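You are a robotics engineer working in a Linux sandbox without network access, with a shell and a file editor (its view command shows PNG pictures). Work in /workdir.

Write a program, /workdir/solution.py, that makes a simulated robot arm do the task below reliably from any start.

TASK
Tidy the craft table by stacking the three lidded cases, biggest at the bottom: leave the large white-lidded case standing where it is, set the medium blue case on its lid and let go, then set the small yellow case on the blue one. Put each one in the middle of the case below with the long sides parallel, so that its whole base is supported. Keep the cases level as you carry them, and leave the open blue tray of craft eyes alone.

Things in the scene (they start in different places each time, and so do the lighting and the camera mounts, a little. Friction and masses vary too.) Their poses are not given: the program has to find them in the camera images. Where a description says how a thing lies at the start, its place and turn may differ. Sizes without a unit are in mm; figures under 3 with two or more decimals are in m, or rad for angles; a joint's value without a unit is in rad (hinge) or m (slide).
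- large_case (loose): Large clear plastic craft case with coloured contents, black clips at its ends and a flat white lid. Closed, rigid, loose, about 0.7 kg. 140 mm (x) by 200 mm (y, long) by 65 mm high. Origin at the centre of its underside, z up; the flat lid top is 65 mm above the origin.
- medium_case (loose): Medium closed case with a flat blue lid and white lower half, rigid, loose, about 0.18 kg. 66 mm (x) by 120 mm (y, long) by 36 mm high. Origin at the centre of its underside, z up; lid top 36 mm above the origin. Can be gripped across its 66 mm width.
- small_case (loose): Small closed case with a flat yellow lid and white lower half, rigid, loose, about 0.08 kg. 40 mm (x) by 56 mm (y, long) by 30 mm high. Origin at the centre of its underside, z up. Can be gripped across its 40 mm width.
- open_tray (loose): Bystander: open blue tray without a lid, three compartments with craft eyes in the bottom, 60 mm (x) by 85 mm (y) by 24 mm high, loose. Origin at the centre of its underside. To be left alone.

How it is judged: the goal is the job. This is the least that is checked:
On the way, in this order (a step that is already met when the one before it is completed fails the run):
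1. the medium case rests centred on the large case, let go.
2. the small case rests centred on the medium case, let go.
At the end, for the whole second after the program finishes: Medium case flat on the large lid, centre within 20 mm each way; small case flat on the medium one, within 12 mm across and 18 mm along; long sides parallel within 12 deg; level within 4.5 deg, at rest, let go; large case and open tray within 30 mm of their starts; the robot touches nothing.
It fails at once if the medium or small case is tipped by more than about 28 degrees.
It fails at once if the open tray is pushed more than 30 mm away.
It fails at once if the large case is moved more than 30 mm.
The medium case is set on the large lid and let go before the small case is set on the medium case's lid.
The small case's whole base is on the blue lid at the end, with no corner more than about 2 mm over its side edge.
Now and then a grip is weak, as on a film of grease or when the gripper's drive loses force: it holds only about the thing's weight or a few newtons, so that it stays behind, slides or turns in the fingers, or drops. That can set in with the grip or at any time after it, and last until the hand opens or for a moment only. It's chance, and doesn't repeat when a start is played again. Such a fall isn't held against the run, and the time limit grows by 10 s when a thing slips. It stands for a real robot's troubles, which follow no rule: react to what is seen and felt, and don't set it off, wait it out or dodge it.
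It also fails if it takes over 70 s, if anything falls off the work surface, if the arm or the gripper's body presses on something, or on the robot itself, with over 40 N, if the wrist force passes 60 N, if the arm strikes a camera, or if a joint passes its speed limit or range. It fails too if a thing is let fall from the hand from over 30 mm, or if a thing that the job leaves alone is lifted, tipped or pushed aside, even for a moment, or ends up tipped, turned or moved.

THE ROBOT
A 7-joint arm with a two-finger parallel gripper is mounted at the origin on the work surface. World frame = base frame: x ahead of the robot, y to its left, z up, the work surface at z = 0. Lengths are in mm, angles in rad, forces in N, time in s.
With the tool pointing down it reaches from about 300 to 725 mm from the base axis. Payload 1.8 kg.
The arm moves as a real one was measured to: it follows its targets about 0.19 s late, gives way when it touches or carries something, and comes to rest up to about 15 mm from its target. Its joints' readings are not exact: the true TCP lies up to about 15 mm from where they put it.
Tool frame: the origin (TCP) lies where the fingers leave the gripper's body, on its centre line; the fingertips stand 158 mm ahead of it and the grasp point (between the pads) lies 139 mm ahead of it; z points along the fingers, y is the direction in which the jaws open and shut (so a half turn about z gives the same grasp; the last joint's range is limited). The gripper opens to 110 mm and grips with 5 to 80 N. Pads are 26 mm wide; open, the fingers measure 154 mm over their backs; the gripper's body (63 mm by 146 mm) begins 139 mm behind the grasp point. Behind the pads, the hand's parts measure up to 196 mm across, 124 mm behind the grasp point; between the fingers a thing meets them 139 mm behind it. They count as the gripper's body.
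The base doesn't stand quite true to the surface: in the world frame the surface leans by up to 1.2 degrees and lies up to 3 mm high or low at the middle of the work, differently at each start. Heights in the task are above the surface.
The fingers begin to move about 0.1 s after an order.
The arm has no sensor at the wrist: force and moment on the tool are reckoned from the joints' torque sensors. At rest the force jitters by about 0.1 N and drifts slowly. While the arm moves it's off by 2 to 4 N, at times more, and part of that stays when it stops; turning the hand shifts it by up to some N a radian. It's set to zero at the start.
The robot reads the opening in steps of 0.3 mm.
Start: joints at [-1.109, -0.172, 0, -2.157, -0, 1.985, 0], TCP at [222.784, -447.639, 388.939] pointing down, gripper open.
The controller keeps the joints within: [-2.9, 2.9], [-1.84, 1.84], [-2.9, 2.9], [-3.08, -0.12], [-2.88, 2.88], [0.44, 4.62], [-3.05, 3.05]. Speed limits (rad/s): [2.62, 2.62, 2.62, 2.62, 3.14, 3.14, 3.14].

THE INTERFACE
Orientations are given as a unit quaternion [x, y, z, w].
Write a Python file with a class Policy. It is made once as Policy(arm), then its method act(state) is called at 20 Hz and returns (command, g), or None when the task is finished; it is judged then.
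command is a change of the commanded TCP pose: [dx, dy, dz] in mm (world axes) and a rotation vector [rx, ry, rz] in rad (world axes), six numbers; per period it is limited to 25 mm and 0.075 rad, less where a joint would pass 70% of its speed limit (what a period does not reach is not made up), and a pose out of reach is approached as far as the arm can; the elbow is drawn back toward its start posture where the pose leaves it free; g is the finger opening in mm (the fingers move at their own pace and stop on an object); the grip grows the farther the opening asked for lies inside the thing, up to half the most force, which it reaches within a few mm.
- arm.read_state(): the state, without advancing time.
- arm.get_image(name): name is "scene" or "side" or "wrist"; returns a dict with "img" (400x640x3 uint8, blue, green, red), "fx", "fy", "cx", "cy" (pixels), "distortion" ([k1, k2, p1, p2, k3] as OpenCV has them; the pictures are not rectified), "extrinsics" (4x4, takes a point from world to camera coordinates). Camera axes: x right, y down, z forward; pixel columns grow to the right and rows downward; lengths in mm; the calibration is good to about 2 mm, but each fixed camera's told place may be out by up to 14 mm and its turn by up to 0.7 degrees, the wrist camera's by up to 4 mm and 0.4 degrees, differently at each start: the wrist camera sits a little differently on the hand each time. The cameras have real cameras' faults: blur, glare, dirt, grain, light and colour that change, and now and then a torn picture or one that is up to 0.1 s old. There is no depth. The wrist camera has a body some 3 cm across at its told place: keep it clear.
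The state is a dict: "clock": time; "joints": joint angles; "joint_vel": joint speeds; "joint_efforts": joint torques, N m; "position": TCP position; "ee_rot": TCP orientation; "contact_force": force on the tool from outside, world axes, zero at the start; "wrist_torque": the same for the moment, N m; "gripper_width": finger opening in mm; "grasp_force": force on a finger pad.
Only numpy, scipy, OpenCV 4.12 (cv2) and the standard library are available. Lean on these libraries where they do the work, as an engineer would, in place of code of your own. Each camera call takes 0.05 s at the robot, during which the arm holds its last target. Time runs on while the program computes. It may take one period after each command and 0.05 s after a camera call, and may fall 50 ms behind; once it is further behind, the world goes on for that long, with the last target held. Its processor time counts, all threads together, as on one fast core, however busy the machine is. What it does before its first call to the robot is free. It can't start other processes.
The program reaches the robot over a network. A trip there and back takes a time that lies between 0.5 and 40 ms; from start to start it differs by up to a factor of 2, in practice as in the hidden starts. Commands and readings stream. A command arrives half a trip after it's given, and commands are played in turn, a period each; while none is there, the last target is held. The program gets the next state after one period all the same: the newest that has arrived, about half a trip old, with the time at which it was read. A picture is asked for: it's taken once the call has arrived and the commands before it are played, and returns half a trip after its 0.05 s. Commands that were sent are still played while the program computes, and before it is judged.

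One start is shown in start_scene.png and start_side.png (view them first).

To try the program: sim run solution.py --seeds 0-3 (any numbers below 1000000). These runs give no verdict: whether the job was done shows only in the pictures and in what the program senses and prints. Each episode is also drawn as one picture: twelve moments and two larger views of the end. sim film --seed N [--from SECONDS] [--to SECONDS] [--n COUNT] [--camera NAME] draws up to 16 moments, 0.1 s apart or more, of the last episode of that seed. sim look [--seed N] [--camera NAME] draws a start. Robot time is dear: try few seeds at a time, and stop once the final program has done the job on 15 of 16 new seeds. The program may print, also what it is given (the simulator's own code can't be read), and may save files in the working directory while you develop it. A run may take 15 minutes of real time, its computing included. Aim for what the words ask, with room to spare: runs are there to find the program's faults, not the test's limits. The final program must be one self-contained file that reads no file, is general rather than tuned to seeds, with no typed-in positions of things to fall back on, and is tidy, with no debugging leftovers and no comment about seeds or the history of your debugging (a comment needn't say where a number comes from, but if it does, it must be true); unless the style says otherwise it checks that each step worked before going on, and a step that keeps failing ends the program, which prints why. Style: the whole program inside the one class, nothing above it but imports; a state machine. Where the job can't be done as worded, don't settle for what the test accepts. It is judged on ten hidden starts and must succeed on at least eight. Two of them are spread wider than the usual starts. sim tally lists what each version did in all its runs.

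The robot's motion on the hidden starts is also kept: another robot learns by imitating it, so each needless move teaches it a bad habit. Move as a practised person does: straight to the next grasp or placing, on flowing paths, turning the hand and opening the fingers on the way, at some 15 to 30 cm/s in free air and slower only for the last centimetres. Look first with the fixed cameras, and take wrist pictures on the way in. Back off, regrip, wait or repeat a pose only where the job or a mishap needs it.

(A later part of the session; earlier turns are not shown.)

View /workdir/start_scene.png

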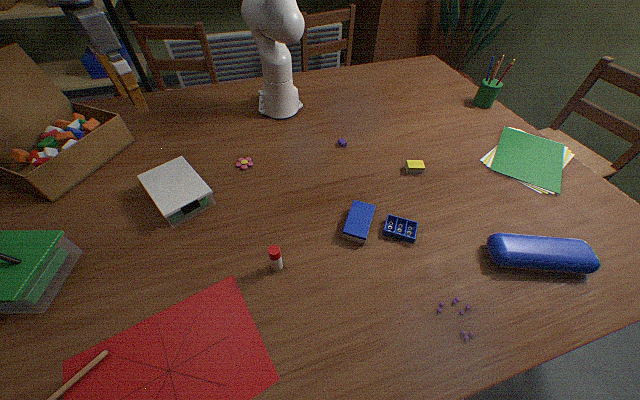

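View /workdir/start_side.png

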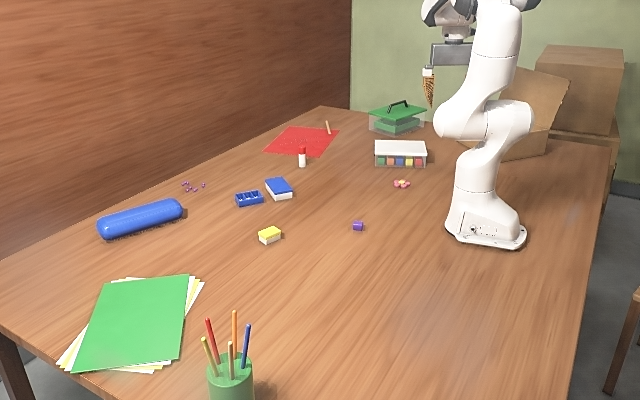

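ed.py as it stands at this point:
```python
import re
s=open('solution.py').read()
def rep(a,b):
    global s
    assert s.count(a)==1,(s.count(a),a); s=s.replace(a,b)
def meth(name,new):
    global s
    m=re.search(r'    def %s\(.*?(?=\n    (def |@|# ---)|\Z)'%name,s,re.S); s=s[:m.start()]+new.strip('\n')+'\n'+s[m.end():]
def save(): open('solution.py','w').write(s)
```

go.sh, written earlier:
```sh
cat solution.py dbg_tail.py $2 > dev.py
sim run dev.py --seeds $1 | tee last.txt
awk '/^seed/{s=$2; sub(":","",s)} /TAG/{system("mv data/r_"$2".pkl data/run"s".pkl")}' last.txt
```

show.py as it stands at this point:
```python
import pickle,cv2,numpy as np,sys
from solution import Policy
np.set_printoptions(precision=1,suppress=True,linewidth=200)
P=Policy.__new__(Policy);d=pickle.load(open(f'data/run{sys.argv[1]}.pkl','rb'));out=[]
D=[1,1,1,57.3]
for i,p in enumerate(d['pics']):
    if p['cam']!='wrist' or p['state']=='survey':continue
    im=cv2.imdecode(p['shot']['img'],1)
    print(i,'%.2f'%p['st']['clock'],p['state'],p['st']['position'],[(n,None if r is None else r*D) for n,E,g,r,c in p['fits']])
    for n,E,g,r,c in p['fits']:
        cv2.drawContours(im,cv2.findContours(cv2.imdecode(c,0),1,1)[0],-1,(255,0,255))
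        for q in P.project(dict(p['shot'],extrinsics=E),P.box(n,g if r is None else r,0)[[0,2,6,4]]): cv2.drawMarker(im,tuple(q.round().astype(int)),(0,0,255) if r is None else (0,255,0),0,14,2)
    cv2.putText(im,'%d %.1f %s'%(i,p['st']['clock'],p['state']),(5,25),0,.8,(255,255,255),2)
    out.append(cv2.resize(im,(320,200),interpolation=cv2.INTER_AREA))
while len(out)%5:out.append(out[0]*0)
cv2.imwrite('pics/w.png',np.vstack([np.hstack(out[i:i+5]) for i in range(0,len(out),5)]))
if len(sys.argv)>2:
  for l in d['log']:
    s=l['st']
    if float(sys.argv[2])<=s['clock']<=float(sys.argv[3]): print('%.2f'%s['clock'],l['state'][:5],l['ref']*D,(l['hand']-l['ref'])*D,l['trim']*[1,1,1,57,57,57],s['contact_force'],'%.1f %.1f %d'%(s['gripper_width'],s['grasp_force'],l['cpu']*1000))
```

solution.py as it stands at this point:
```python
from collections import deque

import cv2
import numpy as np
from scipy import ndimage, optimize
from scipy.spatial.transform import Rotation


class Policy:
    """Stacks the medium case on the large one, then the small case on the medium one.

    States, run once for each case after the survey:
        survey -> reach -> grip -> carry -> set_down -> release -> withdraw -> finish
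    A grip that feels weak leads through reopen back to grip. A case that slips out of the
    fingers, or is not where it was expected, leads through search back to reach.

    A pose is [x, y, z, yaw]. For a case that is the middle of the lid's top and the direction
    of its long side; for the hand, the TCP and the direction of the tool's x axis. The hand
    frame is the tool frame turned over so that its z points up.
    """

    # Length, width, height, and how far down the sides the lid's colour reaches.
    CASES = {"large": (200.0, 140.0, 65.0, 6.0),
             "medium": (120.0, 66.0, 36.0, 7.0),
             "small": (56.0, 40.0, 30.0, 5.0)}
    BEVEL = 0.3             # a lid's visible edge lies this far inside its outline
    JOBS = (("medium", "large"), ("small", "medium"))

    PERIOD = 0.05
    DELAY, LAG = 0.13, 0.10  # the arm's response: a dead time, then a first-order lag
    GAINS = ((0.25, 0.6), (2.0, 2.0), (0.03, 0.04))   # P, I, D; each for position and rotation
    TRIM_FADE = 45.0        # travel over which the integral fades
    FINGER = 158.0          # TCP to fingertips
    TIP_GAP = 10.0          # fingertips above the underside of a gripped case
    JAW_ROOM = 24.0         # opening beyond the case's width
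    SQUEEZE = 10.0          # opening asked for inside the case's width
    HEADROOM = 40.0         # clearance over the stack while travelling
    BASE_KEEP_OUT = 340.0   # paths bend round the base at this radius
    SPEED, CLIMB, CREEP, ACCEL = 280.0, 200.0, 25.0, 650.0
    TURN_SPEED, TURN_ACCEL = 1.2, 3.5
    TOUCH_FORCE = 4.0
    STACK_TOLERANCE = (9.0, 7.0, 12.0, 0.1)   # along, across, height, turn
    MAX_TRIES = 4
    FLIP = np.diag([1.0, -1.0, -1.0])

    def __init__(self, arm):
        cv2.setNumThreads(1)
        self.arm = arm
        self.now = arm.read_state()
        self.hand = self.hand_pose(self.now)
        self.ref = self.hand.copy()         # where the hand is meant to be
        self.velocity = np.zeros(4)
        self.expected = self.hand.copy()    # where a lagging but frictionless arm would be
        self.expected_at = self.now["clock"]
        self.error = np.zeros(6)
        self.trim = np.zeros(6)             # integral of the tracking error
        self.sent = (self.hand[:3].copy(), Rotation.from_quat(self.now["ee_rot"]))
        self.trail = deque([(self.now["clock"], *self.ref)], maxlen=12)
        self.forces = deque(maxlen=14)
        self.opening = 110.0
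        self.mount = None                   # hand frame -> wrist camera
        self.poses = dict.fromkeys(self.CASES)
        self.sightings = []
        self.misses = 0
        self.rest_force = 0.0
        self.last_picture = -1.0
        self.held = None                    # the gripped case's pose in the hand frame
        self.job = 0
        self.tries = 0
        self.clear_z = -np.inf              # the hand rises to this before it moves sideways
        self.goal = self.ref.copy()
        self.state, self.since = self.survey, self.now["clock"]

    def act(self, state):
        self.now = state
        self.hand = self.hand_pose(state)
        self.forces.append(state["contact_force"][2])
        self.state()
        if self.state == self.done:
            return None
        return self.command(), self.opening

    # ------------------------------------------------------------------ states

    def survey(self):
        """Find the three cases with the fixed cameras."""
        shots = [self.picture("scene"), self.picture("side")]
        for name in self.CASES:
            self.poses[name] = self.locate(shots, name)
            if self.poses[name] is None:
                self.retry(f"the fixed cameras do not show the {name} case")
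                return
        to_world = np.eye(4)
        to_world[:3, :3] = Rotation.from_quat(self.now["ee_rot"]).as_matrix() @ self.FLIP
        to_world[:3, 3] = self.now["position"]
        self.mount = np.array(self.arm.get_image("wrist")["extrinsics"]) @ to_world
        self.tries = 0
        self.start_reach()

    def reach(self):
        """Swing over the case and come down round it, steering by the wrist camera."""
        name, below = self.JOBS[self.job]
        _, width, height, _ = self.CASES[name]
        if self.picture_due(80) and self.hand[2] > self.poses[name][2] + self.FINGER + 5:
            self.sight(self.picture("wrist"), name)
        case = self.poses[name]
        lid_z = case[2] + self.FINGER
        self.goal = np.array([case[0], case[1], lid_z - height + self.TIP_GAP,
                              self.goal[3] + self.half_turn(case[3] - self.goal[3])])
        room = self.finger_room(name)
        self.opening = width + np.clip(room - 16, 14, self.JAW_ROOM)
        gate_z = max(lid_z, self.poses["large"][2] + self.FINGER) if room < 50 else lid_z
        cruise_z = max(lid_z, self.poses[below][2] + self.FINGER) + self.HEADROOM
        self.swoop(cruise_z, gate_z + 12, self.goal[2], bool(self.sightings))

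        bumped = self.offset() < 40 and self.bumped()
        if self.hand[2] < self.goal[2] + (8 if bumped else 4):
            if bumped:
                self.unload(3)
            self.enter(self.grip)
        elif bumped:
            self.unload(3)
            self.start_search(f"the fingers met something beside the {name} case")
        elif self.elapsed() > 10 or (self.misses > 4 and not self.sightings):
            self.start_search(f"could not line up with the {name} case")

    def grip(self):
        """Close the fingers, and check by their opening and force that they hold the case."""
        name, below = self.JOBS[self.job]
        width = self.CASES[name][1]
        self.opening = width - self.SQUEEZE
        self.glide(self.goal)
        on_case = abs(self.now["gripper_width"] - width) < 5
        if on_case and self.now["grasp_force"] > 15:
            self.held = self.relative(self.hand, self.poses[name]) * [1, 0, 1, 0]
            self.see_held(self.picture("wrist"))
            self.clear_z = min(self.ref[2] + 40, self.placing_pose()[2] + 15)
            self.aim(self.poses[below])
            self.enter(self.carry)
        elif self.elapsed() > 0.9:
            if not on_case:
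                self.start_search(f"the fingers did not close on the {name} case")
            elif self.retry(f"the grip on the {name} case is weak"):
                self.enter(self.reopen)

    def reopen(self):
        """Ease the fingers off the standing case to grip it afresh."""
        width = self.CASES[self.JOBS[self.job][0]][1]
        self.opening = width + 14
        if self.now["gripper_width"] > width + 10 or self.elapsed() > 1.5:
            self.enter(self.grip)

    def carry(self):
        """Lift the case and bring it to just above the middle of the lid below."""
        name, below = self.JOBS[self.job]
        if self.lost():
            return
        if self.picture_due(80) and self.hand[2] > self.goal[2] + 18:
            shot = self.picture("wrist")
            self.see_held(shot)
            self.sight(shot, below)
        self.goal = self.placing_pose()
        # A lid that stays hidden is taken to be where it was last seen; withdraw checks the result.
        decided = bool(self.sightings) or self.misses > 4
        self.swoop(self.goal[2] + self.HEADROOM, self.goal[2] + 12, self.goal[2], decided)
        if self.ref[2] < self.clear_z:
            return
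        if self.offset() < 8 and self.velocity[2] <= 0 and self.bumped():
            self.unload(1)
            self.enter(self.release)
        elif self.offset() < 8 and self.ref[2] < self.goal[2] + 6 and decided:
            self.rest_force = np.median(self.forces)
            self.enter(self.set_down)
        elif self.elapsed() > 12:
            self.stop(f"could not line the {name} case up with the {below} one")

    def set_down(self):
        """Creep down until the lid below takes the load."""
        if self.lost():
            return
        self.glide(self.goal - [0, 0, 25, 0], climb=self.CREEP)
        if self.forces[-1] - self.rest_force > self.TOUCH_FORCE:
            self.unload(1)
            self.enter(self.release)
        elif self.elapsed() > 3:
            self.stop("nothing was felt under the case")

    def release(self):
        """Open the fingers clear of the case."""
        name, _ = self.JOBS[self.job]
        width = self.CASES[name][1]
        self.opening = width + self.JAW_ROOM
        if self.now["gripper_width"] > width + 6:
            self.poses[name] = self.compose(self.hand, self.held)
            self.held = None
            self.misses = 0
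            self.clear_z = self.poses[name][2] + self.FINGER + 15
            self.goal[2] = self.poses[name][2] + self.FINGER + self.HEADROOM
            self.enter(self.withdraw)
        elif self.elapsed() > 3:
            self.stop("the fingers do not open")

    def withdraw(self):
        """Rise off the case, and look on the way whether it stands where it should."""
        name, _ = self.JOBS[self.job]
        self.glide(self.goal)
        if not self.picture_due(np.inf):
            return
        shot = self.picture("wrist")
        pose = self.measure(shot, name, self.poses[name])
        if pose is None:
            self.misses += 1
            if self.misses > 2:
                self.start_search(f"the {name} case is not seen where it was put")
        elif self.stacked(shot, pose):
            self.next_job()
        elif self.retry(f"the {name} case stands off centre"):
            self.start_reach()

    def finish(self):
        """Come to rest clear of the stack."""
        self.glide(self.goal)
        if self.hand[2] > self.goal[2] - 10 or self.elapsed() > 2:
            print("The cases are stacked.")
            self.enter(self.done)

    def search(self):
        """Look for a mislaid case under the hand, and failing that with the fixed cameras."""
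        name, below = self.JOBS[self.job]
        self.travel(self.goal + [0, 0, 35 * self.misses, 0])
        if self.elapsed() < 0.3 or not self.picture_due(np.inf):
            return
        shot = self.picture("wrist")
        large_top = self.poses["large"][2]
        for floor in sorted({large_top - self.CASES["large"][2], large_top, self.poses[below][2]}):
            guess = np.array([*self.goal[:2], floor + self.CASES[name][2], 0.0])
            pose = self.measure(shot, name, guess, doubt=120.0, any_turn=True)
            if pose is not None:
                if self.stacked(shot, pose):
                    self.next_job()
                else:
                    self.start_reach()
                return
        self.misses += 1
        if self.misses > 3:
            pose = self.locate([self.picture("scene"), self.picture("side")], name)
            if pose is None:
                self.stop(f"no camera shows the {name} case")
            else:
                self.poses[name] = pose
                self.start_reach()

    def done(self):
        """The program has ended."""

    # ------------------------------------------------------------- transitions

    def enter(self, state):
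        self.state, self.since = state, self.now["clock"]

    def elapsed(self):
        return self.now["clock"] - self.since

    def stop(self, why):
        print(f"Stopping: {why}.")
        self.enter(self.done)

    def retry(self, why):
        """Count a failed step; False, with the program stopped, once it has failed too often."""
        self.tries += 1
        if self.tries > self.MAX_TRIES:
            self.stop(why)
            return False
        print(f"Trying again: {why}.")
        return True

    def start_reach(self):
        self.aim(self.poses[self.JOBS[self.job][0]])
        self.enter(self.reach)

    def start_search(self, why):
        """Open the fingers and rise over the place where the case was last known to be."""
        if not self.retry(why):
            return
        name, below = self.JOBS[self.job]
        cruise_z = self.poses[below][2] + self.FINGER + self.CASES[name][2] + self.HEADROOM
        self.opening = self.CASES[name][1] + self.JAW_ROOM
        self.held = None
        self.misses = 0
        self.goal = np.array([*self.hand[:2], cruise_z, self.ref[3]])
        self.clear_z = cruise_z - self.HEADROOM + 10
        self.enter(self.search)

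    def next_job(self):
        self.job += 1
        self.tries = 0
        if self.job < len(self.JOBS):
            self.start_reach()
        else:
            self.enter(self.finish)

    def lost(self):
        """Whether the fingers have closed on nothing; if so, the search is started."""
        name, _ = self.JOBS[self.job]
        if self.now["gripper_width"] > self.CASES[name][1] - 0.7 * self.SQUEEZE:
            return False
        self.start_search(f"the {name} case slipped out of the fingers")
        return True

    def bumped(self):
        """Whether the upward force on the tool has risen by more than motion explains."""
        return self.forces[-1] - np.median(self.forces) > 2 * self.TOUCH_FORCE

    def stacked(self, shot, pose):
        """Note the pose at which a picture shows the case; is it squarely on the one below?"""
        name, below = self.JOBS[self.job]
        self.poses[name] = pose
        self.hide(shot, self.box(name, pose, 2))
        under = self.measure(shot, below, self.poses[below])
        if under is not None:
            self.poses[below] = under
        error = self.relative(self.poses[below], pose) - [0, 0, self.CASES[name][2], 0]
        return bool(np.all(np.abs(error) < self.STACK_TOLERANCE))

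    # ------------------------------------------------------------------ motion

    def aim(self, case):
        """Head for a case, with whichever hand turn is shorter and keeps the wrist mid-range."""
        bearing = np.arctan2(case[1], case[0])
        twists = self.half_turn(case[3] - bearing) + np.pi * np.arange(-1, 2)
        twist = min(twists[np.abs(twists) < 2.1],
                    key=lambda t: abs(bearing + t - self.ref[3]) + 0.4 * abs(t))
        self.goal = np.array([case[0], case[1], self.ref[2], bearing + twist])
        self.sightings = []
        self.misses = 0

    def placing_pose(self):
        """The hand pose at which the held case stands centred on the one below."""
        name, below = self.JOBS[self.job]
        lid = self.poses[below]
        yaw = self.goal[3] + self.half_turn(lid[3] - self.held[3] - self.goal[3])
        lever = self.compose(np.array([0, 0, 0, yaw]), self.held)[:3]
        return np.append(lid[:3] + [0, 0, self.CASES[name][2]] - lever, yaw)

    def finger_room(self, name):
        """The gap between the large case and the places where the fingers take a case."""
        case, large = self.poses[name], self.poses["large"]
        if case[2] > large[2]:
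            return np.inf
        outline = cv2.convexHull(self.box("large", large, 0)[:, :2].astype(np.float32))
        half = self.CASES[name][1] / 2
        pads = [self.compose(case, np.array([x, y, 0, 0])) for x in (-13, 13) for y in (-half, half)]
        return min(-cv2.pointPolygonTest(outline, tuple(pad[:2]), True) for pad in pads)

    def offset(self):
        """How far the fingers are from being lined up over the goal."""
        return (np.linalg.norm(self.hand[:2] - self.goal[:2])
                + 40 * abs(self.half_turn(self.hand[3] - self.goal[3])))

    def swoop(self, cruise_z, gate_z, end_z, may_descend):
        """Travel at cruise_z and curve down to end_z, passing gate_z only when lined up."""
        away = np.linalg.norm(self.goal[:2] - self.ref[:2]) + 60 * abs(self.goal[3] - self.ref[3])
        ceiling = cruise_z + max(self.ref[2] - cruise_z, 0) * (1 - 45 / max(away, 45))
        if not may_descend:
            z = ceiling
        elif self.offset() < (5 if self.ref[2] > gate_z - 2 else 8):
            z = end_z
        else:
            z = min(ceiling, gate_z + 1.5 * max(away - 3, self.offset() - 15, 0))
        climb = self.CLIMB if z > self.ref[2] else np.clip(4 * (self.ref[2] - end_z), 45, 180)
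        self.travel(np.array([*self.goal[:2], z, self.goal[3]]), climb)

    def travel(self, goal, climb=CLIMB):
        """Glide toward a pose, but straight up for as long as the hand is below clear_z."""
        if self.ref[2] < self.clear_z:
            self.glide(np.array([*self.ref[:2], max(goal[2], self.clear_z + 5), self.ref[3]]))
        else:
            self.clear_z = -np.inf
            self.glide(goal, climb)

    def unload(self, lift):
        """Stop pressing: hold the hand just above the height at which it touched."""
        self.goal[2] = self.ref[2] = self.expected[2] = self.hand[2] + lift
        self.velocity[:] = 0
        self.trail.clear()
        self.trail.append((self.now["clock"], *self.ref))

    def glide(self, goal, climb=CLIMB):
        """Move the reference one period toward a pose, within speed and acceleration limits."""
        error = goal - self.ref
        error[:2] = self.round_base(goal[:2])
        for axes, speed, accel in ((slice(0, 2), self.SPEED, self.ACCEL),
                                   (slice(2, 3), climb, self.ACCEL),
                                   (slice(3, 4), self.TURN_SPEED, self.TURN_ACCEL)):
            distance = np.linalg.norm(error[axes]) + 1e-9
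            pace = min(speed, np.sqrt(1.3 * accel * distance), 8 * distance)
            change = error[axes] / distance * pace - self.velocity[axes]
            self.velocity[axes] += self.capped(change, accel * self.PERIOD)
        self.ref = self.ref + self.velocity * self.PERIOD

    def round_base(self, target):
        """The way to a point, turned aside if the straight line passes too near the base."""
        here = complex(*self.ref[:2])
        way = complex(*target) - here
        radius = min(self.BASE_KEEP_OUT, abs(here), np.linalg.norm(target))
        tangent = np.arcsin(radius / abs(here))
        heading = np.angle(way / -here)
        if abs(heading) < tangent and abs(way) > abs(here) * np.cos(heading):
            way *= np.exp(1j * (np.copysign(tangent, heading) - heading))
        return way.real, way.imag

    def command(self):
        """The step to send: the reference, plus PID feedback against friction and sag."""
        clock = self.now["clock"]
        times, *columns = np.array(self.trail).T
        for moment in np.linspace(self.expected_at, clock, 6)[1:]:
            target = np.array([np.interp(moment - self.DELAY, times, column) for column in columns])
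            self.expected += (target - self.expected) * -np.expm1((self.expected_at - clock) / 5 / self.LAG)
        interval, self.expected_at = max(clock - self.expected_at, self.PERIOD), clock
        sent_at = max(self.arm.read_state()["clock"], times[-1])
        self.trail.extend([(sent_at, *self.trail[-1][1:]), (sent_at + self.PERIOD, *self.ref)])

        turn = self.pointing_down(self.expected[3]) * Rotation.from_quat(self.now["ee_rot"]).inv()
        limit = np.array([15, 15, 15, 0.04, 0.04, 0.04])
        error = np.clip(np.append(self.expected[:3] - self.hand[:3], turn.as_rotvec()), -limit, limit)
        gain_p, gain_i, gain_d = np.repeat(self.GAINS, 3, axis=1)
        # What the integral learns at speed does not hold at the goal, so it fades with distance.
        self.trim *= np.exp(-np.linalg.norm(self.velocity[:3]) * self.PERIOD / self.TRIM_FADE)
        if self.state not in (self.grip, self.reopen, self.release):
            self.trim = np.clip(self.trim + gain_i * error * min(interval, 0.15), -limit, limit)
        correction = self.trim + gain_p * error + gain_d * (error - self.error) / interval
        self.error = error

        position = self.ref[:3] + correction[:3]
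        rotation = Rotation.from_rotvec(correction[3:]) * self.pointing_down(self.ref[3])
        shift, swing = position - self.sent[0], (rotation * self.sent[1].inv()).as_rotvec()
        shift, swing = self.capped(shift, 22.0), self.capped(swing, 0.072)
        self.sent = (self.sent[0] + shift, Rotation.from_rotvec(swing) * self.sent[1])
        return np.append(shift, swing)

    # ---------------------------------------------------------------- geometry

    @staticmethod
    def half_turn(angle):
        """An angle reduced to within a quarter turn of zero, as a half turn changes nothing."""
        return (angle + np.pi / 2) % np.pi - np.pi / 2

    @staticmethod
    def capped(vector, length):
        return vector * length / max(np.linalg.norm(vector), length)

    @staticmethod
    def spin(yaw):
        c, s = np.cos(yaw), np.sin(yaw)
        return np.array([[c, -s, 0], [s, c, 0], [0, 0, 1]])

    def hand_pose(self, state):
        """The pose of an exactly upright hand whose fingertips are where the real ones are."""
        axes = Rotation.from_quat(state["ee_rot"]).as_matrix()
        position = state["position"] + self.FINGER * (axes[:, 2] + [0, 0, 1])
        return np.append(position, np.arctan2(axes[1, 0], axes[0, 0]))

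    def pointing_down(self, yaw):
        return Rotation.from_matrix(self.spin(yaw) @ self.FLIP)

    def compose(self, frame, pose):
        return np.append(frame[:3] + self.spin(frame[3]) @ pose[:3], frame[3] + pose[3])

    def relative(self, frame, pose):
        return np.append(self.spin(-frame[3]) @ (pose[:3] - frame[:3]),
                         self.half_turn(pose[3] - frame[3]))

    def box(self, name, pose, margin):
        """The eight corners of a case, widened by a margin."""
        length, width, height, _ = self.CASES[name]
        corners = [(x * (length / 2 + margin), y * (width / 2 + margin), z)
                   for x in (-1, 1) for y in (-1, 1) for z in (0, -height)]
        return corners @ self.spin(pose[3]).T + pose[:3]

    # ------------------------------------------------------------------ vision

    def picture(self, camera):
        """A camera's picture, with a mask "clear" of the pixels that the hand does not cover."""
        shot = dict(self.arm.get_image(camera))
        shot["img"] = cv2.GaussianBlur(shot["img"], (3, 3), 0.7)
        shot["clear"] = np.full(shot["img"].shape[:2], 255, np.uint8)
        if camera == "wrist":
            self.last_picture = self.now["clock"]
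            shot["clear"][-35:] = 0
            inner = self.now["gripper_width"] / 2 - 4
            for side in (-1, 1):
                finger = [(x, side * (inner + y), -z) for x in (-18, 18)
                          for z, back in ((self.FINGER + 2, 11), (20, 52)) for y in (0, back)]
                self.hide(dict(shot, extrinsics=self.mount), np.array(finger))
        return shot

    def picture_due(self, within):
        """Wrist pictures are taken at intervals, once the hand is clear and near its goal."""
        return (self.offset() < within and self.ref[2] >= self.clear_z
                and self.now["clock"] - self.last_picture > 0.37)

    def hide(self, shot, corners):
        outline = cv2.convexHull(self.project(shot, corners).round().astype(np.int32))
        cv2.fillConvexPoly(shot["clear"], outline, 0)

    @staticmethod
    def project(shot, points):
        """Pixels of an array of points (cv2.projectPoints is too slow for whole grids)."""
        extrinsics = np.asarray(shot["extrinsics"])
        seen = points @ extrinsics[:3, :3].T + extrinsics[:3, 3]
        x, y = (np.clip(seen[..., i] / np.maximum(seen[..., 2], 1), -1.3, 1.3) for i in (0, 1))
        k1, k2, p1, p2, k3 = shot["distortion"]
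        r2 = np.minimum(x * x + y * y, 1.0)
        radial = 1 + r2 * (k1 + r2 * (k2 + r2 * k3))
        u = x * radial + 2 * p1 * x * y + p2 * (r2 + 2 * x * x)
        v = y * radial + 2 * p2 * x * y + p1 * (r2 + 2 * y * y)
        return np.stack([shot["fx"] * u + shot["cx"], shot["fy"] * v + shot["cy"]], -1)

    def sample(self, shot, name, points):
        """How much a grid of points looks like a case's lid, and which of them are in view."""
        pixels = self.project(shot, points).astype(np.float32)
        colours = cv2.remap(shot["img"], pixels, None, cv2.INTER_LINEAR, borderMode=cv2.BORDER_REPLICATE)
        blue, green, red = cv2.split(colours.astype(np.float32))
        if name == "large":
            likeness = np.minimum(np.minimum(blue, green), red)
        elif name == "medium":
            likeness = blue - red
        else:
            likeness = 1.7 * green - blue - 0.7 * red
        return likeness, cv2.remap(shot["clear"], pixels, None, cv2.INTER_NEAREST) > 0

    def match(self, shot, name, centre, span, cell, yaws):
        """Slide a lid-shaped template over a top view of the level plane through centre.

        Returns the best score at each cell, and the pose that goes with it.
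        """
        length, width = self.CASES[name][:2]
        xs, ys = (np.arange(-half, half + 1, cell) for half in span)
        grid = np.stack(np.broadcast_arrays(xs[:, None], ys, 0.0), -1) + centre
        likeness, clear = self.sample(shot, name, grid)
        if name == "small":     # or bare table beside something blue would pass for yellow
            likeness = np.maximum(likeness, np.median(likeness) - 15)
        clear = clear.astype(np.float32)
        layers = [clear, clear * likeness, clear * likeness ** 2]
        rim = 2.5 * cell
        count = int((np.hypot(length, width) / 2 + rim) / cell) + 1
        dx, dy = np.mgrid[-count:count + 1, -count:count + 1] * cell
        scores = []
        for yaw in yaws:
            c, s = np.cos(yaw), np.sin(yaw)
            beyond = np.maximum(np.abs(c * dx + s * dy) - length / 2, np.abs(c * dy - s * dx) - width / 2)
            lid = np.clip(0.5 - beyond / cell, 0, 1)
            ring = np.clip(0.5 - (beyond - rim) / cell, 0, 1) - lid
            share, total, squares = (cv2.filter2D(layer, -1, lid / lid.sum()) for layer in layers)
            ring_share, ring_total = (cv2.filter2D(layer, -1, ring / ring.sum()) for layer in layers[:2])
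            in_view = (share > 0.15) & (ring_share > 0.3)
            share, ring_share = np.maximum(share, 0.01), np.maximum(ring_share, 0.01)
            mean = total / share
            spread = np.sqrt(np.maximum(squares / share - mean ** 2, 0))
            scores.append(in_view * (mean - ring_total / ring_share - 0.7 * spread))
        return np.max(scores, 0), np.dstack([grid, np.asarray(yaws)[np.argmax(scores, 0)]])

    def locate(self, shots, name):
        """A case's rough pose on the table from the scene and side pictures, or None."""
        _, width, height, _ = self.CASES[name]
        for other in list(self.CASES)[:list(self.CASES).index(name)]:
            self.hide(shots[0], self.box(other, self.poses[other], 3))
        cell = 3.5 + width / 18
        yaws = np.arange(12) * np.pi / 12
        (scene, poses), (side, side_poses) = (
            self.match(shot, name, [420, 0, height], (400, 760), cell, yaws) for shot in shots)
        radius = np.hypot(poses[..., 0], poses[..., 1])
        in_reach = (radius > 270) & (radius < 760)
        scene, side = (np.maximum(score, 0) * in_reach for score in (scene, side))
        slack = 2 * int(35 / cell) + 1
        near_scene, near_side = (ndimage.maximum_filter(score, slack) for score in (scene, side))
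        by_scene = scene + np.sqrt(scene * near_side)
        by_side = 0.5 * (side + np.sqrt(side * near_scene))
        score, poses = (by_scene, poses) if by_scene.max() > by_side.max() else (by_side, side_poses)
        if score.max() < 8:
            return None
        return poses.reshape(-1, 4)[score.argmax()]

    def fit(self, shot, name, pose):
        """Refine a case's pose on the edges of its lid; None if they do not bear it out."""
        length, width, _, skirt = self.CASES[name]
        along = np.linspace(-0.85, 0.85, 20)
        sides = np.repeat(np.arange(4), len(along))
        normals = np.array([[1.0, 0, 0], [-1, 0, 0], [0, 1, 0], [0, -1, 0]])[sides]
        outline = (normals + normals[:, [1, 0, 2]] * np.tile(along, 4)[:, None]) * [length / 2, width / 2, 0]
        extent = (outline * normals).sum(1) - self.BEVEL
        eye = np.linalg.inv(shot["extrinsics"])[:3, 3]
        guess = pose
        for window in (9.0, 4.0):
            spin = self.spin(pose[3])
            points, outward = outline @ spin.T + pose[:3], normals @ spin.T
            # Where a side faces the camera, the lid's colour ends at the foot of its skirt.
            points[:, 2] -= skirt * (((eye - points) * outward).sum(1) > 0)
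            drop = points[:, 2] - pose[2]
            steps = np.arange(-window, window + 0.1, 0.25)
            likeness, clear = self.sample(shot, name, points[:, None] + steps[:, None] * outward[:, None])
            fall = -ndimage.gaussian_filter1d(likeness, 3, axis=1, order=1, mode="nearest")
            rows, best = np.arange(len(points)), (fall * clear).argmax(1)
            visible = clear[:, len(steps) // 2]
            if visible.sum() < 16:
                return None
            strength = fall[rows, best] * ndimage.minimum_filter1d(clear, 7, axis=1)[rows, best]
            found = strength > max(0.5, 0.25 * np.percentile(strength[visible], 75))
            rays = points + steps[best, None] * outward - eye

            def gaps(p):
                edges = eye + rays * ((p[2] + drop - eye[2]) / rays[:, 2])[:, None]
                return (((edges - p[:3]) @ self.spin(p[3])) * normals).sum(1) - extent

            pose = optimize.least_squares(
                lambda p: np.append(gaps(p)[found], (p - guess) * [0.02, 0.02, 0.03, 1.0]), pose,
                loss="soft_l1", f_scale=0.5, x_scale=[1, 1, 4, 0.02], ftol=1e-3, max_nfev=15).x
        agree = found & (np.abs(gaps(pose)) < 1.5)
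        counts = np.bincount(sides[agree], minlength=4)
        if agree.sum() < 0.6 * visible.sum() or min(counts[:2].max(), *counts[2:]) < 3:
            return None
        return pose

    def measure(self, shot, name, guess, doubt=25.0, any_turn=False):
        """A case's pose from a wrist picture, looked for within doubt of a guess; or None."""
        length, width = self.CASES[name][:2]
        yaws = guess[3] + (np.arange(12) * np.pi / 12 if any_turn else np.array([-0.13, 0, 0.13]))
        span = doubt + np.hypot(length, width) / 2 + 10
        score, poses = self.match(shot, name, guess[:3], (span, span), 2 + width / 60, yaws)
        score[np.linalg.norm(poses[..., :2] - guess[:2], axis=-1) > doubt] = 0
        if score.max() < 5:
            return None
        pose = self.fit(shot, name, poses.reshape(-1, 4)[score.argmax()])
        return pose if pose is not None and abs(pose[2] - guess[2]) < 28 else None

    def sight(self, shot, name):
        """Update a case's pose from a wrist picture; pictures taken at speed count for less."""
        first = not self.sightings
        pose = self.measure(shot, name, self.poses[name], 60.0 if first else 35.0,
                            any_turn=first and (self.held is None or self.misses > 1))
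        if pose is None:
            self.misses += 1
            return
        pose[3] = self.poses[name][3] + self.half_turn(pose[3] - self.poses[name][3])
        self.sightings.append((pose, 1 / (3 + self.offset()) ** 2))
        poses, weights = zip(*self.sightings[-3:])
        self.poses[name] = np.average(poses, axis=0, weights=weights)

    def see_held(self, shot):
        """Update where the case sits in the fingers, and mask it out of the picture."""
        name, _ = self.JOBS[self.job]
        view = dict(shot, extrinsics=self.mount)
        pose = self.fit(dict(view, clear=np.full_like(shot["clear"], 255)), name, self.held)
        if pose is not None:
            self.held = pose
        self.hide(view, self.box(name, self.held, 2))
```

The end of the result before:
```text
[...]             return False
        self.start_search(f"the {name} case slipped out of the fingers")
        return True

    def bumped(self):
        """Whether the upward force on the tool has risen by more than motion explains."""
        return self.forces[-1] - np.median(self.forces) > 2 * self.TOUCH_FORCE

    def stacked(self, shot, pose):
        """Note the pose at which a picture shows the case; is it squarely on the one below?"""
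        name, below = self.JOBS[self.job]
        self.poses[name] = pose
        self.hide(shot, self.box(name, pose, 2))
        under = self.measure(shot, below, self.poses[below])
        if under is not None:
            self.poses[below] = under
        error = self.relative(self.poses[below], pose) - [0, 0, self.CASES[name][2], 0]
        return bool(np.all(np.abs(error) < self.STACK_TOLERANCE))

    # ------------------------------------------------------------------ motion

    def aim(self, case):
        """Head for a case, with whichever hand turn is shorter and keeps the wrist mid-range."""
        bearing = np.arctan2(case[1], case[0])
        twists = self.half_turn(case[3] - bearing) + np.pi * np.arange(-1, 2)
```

```bash
cd /workdir; cp solution.py v2.py; cat > e4.py <<'E'
from ed import *
rep("A grip that feels weak leads through reopen back to grip. A case that slips out of the\n    fingers, or is not where it was expected, leads through search back to reach.",
    "A grip that feels weak at lift-off leads through put_back and reopen to a new grip. A case\n    that slips out of the fingers, or is not where it was expected, leads through search to reach.")
rep("    TOUCH_FORCE = 4.0\n","    TOUCH_FORCE, FIRM_GRIP = 4.0, 15.0\n")
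rep("        self.job = 0\n","""        self.grip_turn = 0.0                # of the hand from the case's long side
        self.grip_width = 0.0
        self.grip_pose = None               # the hand's pose when it last gripped
        self.job = 0
""")
rep("        _, width, height, _ = self.CASES[name]\n        if self.picture_due","        height = self.CASES[name][2]\n        if self.picture_due")
rep("self.half_turn(case[3] - self.goal[3])])","self.half_turn(case[3] + self.grip_turn - self.goal[3])])")
rep('''        room = self.finger_room(name)
        self.opening = width + np.clip(room - 16, 14, self.JAW_ROOM)
''','''        room = self.finger_room(name, self.grip_turn)
        if room < 38:
            self.opening = self.grip_width + self.TIGHT_ROOM
''')
rep("    SQUEEZE = ","    TIGHT_ROOM = 15.0       # the same, with another case close by\n    SQUEEZE = ")
meth('grip','''
    def grip(self):
        """Close the fingers, and check by their opening and force that they hold the case."""
        name, below = self.JOBS[self.job]
        self.opening = self.grip_width - self.SQUEEZE
        self.glide(self.goal)
        on_case = abs(self.now["gripper_width"] - self.grip_width) < 5
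        if on_case and self.now["grasp_force"] > self.FIRM_GRIP:
            along, _, down, _ = self.relative(self.hand, self.poses[name])
            self.held = np.array([along, 0.0, down, self.grip_turn])
            self.see_held(self.picture("wrist"))
            self.grip_pose = self.goal
            self.clear_z = min(self.ref[2] + 40, self.placing_pose()[2] + 15)
            self.aim(self.poses[below])
            self.enter(self.carry)
        elif self.elapsed() > 0.9:
            if not on_case:
                self.start_search(f"the fingers did not close on the {name} case")
            elif self.retry(f"the grip on the {name} case is weak"):
                self.enter(self.reopen)

    def put_back(self):
        """Lower a weakly held case to where it has just been lifted from."""
        if self.lost():
            return
        self.glide(self.grip_pose, climb=60.0)
        if self.elapsed() > 0.3 and (self.hand[2] < self.grip_pose[2] + 3 or self.bumped()):
            self.goal = self.grip_pose
            self.unload(0)
            self.enter(self.reopen)
        elif self.elapsed() > 2:
            self.start_search("the case does not go back down")
''')
meth('reopen','''
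    def reopen(self):
        """Ease the fingers off the standing case to grip it afresh."""
        self.opening = self.grip_width + self.TIGHT_ROOM
        self.glide(self.goal)
        if self.now["gripper_width"] > self.opening - 3 or self.elapsed() > 1.5:
            self.enter(self.grip)
''')
rep('''            self.goal = self.grip_pose
            self.unload(0)
''','''            self.goal = self.grip_pose
''')
rep('''        if self.picture_due(80) and self.hand[2] > self.goal[2] + 18:
''','''        if self.ref[2] < self.clear_z and self.now["grasp_force"] < self.FIRM_GRIP / 2:
            if self.retry(f"the grip on the {name} case has gone weak"):
                self.unload(0)
                self.enter(self.put_back)
            return
        if self.picture_due(70) and self.hand[2] > self.goal[2] + 18:
''')
rep('''        width = self.CASES[name][1]
        self.opening = width + self.JAW_ROOM
        if self.now["gripper_width"] > width + 6:''','''        self.opening = self.grip_width + self.JAW_ROOM
        if self.now["gripper_width"] > self.grip_width + 6:''')
meth('start_reach','''
    def start_reach(self):
        """Go for the case across its width, or end to end if only that leaves the fingers room."""
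        name, _ = self.JOBS[self.job]
        length, width = self.CASES[name][:2]
        room = self.finger_room(name, 0.0)
        end_to_end = (length + self.JAW_ROOM < self.FULL_OPENING
                      and room < min(18, self.finger_room(name, np.pi / 2)))
        self.grip_turn, self.grip_width = (np.pi / 2, length) if end_to_end else (0.0, width)
        self.opening = self.grip_width + self.JAW_ROOM
        self.aim(self.poses[name])
        self.enter(self.reach)
''')
rep("self.opening = 110.0","self.opening = self.FULL_OPENING")
rep("    JAW_ROOM = ","    FULL_OPENING = 110.0\n    JAW_ROOM = ")
rep("self.opening = self.CASES[name][1] + self.JAW_ROOM","self.opening = self.grip_width + self.JAW_ROOM")
rep("> self.CASES[name][1] - 0.7 * self.SQUEEZE","> self.grip_width - 0.6 * self.SQUEEZE")
rep("self.half_turn(case[3] - bearing)","self.half_turn(case[3] + self.grip_turn - bearing)")
rep('"""Stop pressing: hold the hand just above the height at which it touched."""','"""Halt, and stop pressing: hold the hand at the height it has now, plus a lift."""')
meth('finger_room','''
    def finger_room(self, name, turn):
        """The gap between the other cases and the places where the fingers would take a case."""
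        length, width, height, _ = self.CASES[name]
        grasp = self.poses[name] + [0, 0, self.TIP_GAP - height, turn]
        half = (length if turn else width) / 2
        pads = [self.compose(grasp, np.array([x, y, 0, 0])) for x in (-13, 13) for y in (-half, half)]
        gaps = [np.inf]
        for other, pose in self.poses.items():
            if other != name and pose[2] > grasp[2]:
                outline = cv2.convexHull(self.box(other, pose, 0)[:, :2].astype(np.float32))
                gaps += [-cv2.pointPolygonTest(outline, tuple(pad[:2]), True) for pad in pads]
        return min(gaps)
''')
rep('''    def fit(self, shot, name, pose):
        """Refine a case's pose on the edges of its lid; None if they do not bear it out."""
''','''    def fit(self, shot, name, pose, long_sides=2):
        """Refine a case's pose on the edges of its lid; None if they do not bear it out.

        An end must be seen, and so many long sides; with only one the height stays a guess.
        """
''')
rep('''        if agree.sum() < 0.6 * visible.sum() or min(counts[:2].max(), *counts[2:]) < 3:
            return None
        return pose
''','''        enough = seen[:2].any() and seen[2:].sum() >= long_sides and agree.sum() >= 0.6 * visible.sum()
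        return pose if enough and abs(pose[2] - guess[2]) < 28 else None
''')
rep("counts = np.bincount(sides[agree], minlength=4)","seen = np.bincount(sides[agree], minlength=4) >= 3")
rep('''    def measure(self, shot, name, guess, doubt=25.0, any_turn=False):
        """A case's pose from a wrist picture, looked for within doubt of a guess; or None."""
''','''    def spot(self, shot, name, guess, doubt, any_turn):
        """The rough pose, within doubt of a guess, at which a picture looks most like a case."""
''')
rep('''> doubt] = 0
        if score.max() < 5:
            return None
        pose = self.fit(shot, name, poses.reshape(-1, 4)[score.argmax()])
        return pose if pose is not None and abs(pose[2] - guess[2]) < 28 else None
''','''> doubt] = -np.inf
        return poses.reshape(-1, 4)[score.argmax()] if score.max() > 0 else guess

    def measure(self, shot, name, guess, doubt=25.0, any_turn=False):
        """A case's exact pose near a guess, from a wrist picture; or None."""
        return self.fit(shot, name, self.spot(shot, name, guess, doubt, any_turn))
''')
meth('sight','''
    def sight(self, shot, name):
        """Update a case's pose from a wrist picture; those from right above it count most."""
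        first = not self.sightings
        rough = self.spot(shot, name, self.poses[name], 60.0 if first else 35.0,
                          any_turn=first and (self.held is None or self.misses > 1))
        pose = self.fit(shot, name, rough)
        if pose is None:
            self.misses += 1
            # One corner is enough to steer by until the rest of the lid comes into view.
            corner = self.fit(shot, name, rough, long_sides=1) if first else None
            if corner is not None:
                self.poses[name] = np.array([*corner[:2], rough[2], corner[3]])
            return
        pose[3] = self.poses[name][3] + self.half_turn(pose[3] - self.poses[name][3])
        self.sightings.append((pose, 1 / (3 + self.offset()) ** 2))
        poses, weights = zip(*self.sightings[-3:])
        change = np.average(poses, axis=0, weights=weights) - self.poses[name]
        self.poses[name] = self.poses[name] + change
        if self.grip_pose is None and not self.tries:
            # The fixed cameras misplace all three cases by much the same amount.
            for other in self.CASES.keys() - {name}:
                self.poses[other] = self.poses[other] + change * [0.8, 0.8, 0.5, 0]
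''')
save()
E
python3 e4.py
cat > inj.py <<'E'
    TMAX = 55
    def carry(s):
        super().carry()
        plan = PLAN.get(s.job)
        if plan and s.state == s.carry and s.ref[2] > s.clear_z and np.linalg.norm(s.hand[:2]-s.goal[:2]) < plan:
            s.n = getattr(s, 'n', 0) + 1
            s.opening = s.grip_width + 4
            if s.n > 4: s.opening = s.grip_width - s.SQUEEZE; s.n = 0; PLAN.pop(s.job)
E
(cat inj.py; echo "PLAN={0:400,1:260}") > i1.py; bash go.sh 3 i1.py
(cat inj.py; echo "PLAN={0:60,1:150}") > i1.py; bash go.sh 21 i1.py
```

```text
seed 3: ran (23.43 s, 4.46 s of it while the program computed)
  peaks (forces smoothed over 0.04 s; joint_speed as a share of its limit): {'wrist_N': 4.18, 'joint_speed': 0.34}
  printed:
    Trying again: the medium case slipped out of the fingers.
    rel [  33.7 -328.3  -45.3   -3. ] False
    Trying again: could not line up with the medium case.
    Trying again: could not line up with the medium case.
    Trying again: could not line up with the medium case.
    Stopping: could not line up with the medium case.
     reac@0.0 grip@4.0 carr@4.2 sear@6.3 reac@6.6 sear@9.3 reac@10.8 sear@14.2 reac@15.7 sear@17.9 reac@19.4 done@21.5
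    TAG 189226
seed 3 drawn, picture: /workdir/pics/film_15_3.png
1 run
seed 21: ran (38.44 s, 2.32 s of it while the program computed)
  peaks (forces smoothed over 0.04 s; joint_speed as a share of its limit): {'wrist_N': 5.28, 'joint_speed': 0.39}
  printed:
    Trying again: the medium case slipped out of the fingers.
    rel [230.5 136.2 -27.6  -1.4] False
    Trying again: the medium case slipped out of the fingers.
    rel [-0.3  6.6 35.2 -5.8] False
    rel [-0.4 -0.1 36.6 -0.3] True
    Trying again: the small case slipped out of the fingers.
    rel [-117.9  -38.3   18.6  -76.1] False
    Trying again: the fingers did not close on the small case.
    rel [-165.3  -27.8  -75.9   13.8] False
    rel [ 1.   0.9 28.4  0.2] True
    The cases are stacked.
     reac@0.0 grip@4.1 carr@4.4 sear@5.1 reac@5.5 grip@7.3 carr@7.6 sear@9.9 reac@10.2 grip@12.0 carr@12.3 set_@13.7 rele@14.2 with@14.5 reac@14.8 grip@19.1 carr@19.4 sear@22.1 reac@23.7 grip@27.8 sear@28.8 reac@29.1 grip@32.6 carr@32.9 set_@35.1 rele@35.7 with@35.9 fini@36.2 done@36.7
    q [-1.1 -0.3 -0.2 -2.6 -0.1  1.8 -0.8] [ 0.3  0.6  0.4 -1.4  0.1  2.6  1.2] tilt 1.2 nofit [('search', 'large'), ('carry', 'large'), ('carry', 'large'), ('carry', 'medium'), ('search', 'medium'), ('reach', 'small'), ('carry', 'small'), ('carry', 'medium'), ('carry', 'medium'), ('search', 'small'), ('search', 'small'), ('search', 'small'), ('search', 'small'), ('search', 'small'), ('search', 'small'), ('search', 'small'), ('search', 'small'), ('search', 'small'), ('search', 'small'), ('reach', 'small'), ('reach', 'small'), ('reach', 'small'), ('reach', 'small'), ('reach', 'small'), ('reach', 'small'), ('reach', 'small'), ('reach', 'small'), ('reach', 'small'), ('reach', 'small')]
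    TAG 251959
seed 21 drawn, picture: /workdir/pics/film_16_21.png
1 run
```

```bash
cd /workdir; python3 show.py 21 | sed -n '30,60p' | cut -c1-190; cp pics/w.png pics/w21.png; python3 show.py 3 | sed -n '5,14p'| cut -c1-190; python3 -c "
import cv2,numpy as np
cv2.imwrite('pics/w.png',np.vstack([cv2.imread('pics/w.png')[200:600],cv2.imread('pics/w21.png')[1200:2400]]))"
```

View /workdir/pics/w.png

```text
32 23.67 search [ 627.7 -246.   368.2] [('small', None), ('small', array([ 570.3, -172.6,  126.5,   30.8])), ('medium', array([ 641.3, -274.2,  107.9,  -73. ]))]
33 24.68 reach [ 587.5 -184.2  412.6] [('small', None), ('small', None)]
34 25.07 reach [ 573.2 -173.8  355.6] [('small', None), ('small', None)]
35 25.45 reach [ 569.8 -171.9  334.5] [('small', None), ('small', None)]
36 25.82 reach [ 568.3 -172.2  327.2] [('small', None), ('small', None)]
37 26.21 reach [ 569.  -172.4  325.9] [('small', array([ 575.3, -137.8,  133.8,   31.1]))]
38 26.59 reach [ 570.5 -168.6  325. ] [('small', array([ 575.7, -134.3,  135.3,   31.3]))]
39 26.98 reach [ 577.7 -141.1  325.1] [('small', None)]
40 27.35 reach [ 574.4 -138.8  301.8] [('small', None)]
41 29.13 search [ 576.  -138.2  274. ] [('small', array([ 568.8, -118.7,   37.3,  121. ])), ('medium', array([ 644.2, -268.4,  113.3,  -72.8]))]
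42 29.64 reach [ 574.4 -134.9  318.4] [('small', array([ 569.4, -119.9,   38.8,  121. ]))]
43 30.02 reach [ 571.1 -119.1  325.2] [('small', array([ 569.2, -120.2,   38.5,  120.9]))]
44 30.39 reach [ 567.1 -121.6  314.7] [('small', array([ 568.4, -120.3,   37.4,  121.1]))]
45 30.77 reach [ 568.6 -120.4  302.9] [('small', array([ 567.7, -119.9,   36.9,  121.1]))]
46 31.16 reach [ 568.9 -120.9  268.6] [('small', array([ 566.8, -118.8,   35.7,  121.3]))]
47 31.53 reach [ 568.  -119.9  245.9] [('small', array([ 566.5, -118.3,   35.5,  121.3]))]
48 31.91 reach [ 566.4 -119.5  219.5] [('small', array([ 566.2, -117.5,   35.3,  121.3]))]
49 32.89 grip [ 567.6 -118.2  174.8] [('small', array([  -2.5,    0.1, -140.2,   -0.3]))]
50 34.17 carry [ 603.  -213.4  322.5] [('small', array([  -2.6,   -0.1, -139.5,   -0.1])), ('medium', array([ 642.1, -273.8,  111.2,  -72.4]))]
51 34.55 carry [ 636.1 -260.   314. ] [('small', array([  -2.9,   -0.3, -141.3,    0. ])), ('medium', array([ 641.4, -273.2,  110.7,  -72.4]))]
52 34.92 carry [ 642.  -274.5  302.5] [('small', array([  -2.9,   -0.2, -141.4,   -0.1])), ('medium', array([ 641.4, -272.2,  106.7,  -72.7]))]
53 36.21 withdraw [ 644.5 -274.9  277.2] [('small', array([ 642.7, -272.4,  135.4,  -72.7])), ('medium', array([ 641.5, -271.7,  107. ,  -73. ]))]
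7 6.58 search [540.5  90.1 274.8] [('medium', array([555.6, -50.1,  19.9,  -3. ])), ('large', None)]
8 7.71 reach [548.7  30.3 270. ] [('medium', None), ('medium', None)]
9 8.10 reach [550.9 -25.6 264.3] [('medium', None), ('medium', None)]
10 8.49 reach [551.5 -44.1 262.9] [('medium', None), ('medium', None)]
11 8.88 reach [554.8 -47.3 263. ] [('medium', None), ('medium', None)]
12 9.28 reach [555.3 -49.4 263. ] [('medium', None), ('medium', None)]
13 9.67 search [555.7 -50.2 263.4] [('medium', None), ('medium', None)]
14 10.04 search [561.3 -51.3 273.3] [('medium', None), ('medium', None)]
15 10.42 search [556.  -50.3 302.4] [('medium', None), ('medium', None)]
16 10.80 search [556.4 -50.6 328.7] [('medium', None), ('medium', None)]
```

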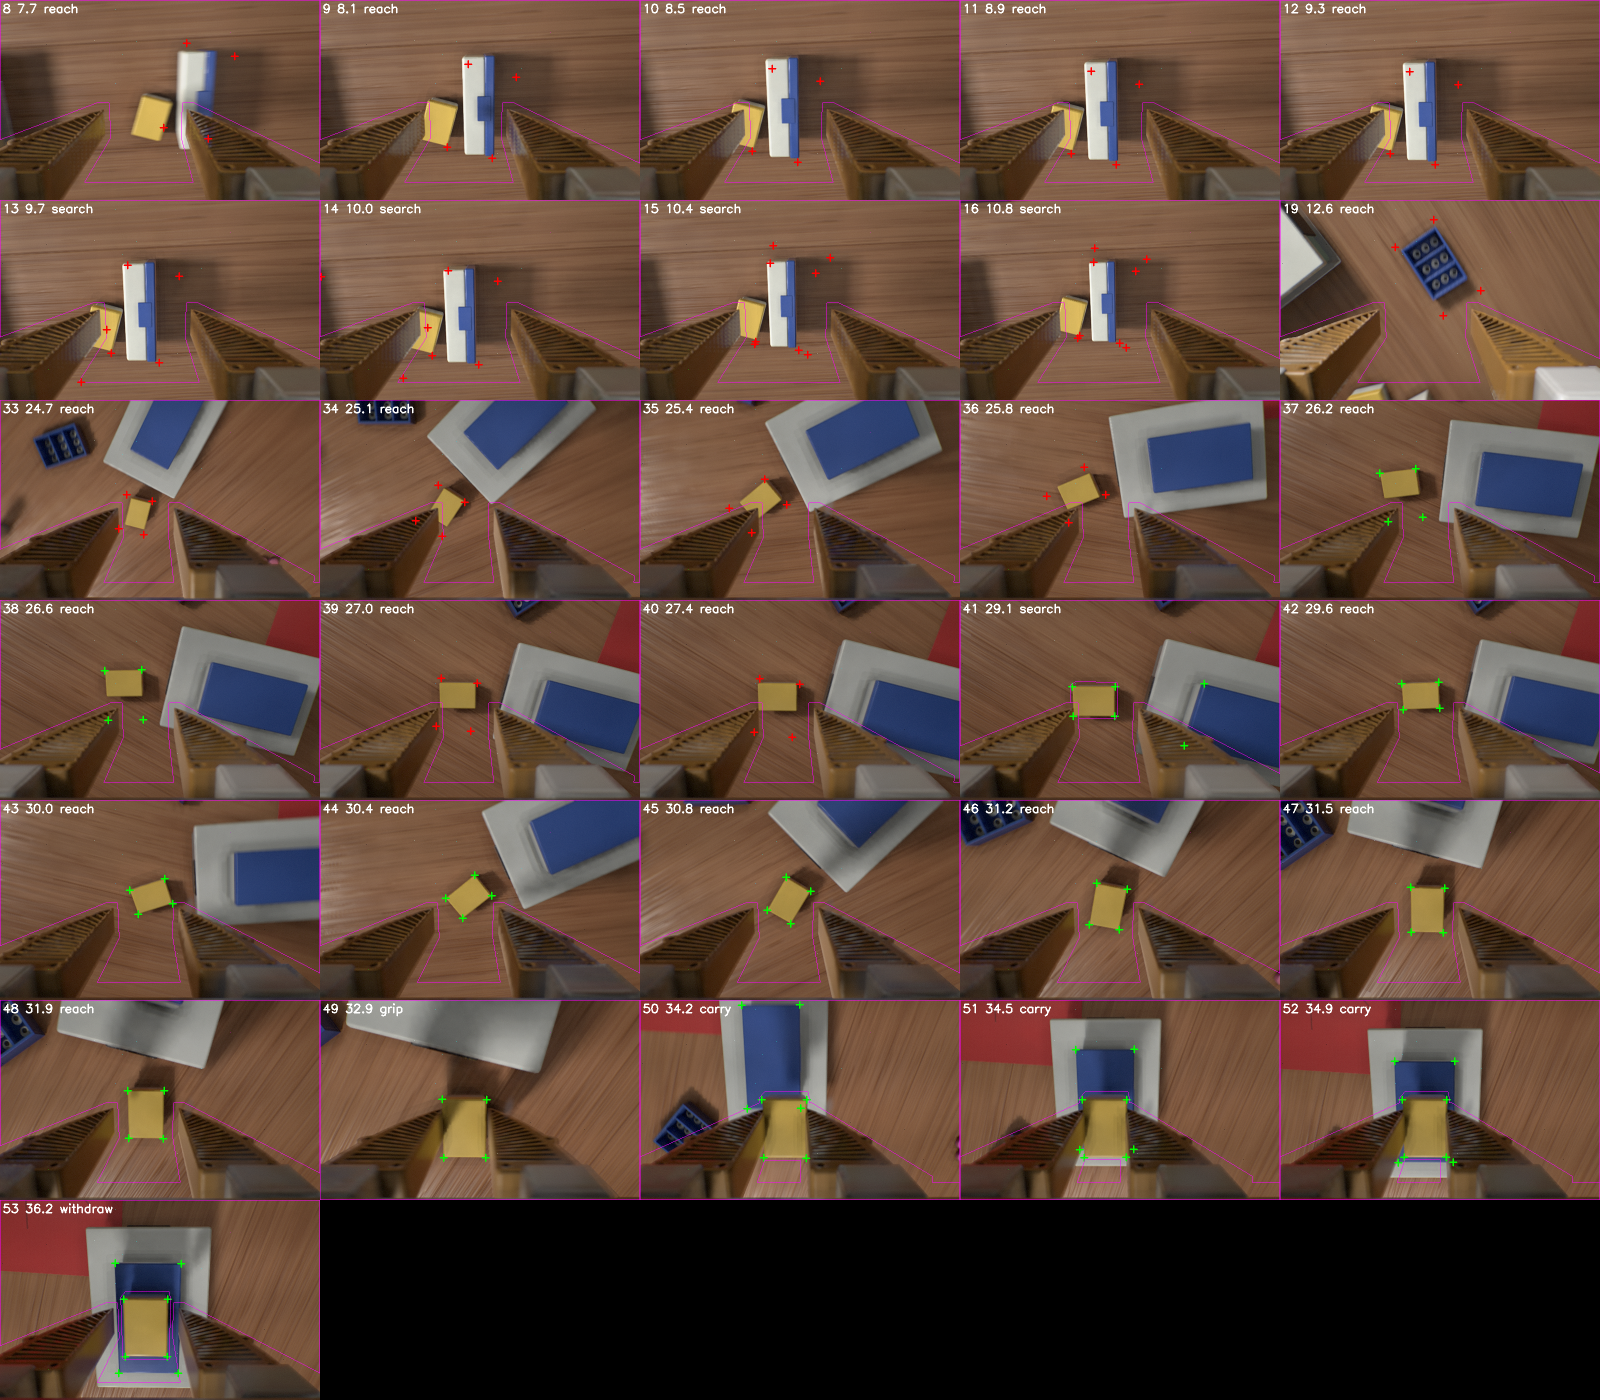

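```bash
cd /workdir; cat > e5.py <<'E'
from ed import *
rep("pose, long_sides=2):","pose, edges_needed=3):")
rep("An end must be seen, and so many long sides; with only one the height stays a guess.","The edges seen must include an end and a long side; with only two, the height is a guess.")
rep("        enough = seen[:2].any() and seen[2:].sum() >= long_sides and agree.sum() >= 0.6 * visible.sum()\n",
"        enough = (seen[:2].any() and seen[2:].any() and seen.sum() >= edges_needed\n                  and agree.sum() >= 0.6 * visible.sum())\n")
rep("long_sides=1)","edges_needed=2)")
rep("guess, doubt=25.0, any_turn=False):","guess):")
rep("self.spot(shot, name, guess, doubt, any_turn))","self.spot(shot, name, guess, 25.0, any_turn=False))")
rep("pose = self.measure(shot, name, guess, doubt=120.0, any_turn=True)","rough = self.spot(shot, name, guess, 130.0, any_turn=True)\n            pose = self.fit(shot, name, rough, edges_needed=4)")
rep('''        self.travel(self.goal + [0, 0, 35 * self.misses, 0])
''','''        if self.misses:
            self.opening = self.FULL_OPENING
        # Each miss draws the hand back and up, to uncover what the fingers were hiding.
        self.travel(self.compose(self.goal, np.array([-22, 0, 25, 0]) * min(self.misses, 3)))
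''')
rep("        if self.misses > 3:\n            pose = self.locate","        if self.misses > 4:\n            pose = self.locate")
rep('''        elif self.elapsed() > 10 or (self.misses > 4 and not self.sightings):
''','''        elif self.misses > 5 and not self.sightings:
            self.start_search(f"the wrist camera does not show the {name} case standing level")
        elif self.elapsed() > 10:
''')
save()
E
python3 e5.py
cat > inj.py <<'E'
    TMAX = 55
    def carry(s):
        if s.job in WEAK and s.elapsed() > 0.35:
            WEAK.remove(s.job); s.now = dict(s.now, grasp_force=2.0)
        super().carry()
        plan = PLAN.get(s.job)
        if plan and s.state == s.carry and s.ref[2] > s.clear_z and np.linalg.norm(s.hand[:2]-s.goal[:2]) < plan:
            s.n = getattr(s, 'n', 0) + 1
            s.opening = s.grip_width + 4
            if s.n > 3: s.opening = s.grip_width - s.SQUEEZE; s.n = 0; PLAN.pop(s.job)
    def finger_room(s, name, turn):
        return 5 if CROSS and name == 'small' and not turn else super().finger_room(name, turn)
E
(cat inj.py; echo "PLAN={1:150};WEAK=[0];CROSS=0") > i1.py; bash go.sh 21 i1.py
(cat inj.py; echo "PLAN={0:300};WEAK=[1];CROSS=1") > i1.py; bash go.sh 13 i1.py
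```

```text
seed 21: ran (29.1 s, 2.27 s of it while the program computed)
  peaks (forces smoothed over 0.04 s; joint_speed as a share of its limit): {'wrist_N': 6.64, 'joint_speed': 0.51}
  printed:
    Trying again: the grip on the medium case has gone weak.
    rel [-0.6 -1.6 36.8 -0. ] True
    Trying again: the small case slipped out of the fingers.
    rel [ 3.4  0.8 28.6  1. ] True
    The cases are stacked.
     reac@0.0 grip@4.1 carr@4.4 put_@4.8 reop@5.1 grip@5.4 carr@5.7 set_@8.4 rele@8.9 with@9.2 reac@9.5 grip@13.4 carr@13.7 sear@16.4 reac@18.3 grip@23.0 carr@23.3 set_@25.6 rele@26.4 with@26.7 fini@27.0 done@27.5
    q [-1.1 -0.3 -0.2 -2.6 -0.1  1.9 -0.2] [ 0.3  0.6  0.4 -1.4  0.1  2.6  1.2] tilt 1.3 nofit [('carry', 'large'), ('carry', 'large'), ('carry', 'small'), ('search', 'small'), ('search', 'small'), ('search', 'small'), ('search', 'small'), ('search', 'small'), ('search', 'small'), ('search', 'small'), ('search', 'small'), ('search', 'small'), ('search', 'small'), ('search', 'small'), ('search', 'small'), ('search', 'small'), ('search', 'small'), ('search', 'small')]
    TAG 251959
seed 21 drawn, picture: /workdir/pics/film_17_21.png
1 run
seed 13: ran (30.92 s, 4.36 s of it while the program computed)
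  peaks (forces smoothed over 0.04 s; joint_speed as a share of its limit): {'wrist_N': 26.97, 'joint_speed': 0.52}
  printed:
    Trying again: the medium case slipped out of the fingers.
    rel [ 103.9 -100.   -22.4    4. ] False
    Trying again: the fingers met something beside the medium case.
    rel [ 110.6 -105.4  -30.7    4.2] False
    Trying again: the medium case is not seen where it was put.
    Trying again: the wrist camera does not show the medium case standing level.
    Stopping: the wrist camera does not show the medium case standing level.
     reac@0.0 grip@5.1 carr@5.4 sear@7.7 reac@9.2 sear@11.3 reac@11.7 grip@13.9 carr@14.2 set_@16.7 rele@17.2 with@17.4 sear@18.6 reac@20.5 sear@24.4 reac@26.4 done@29.0
    TAG 193702
seed 13 drawn, picture: /workdir/pics/film_18_13.png
1 run
```

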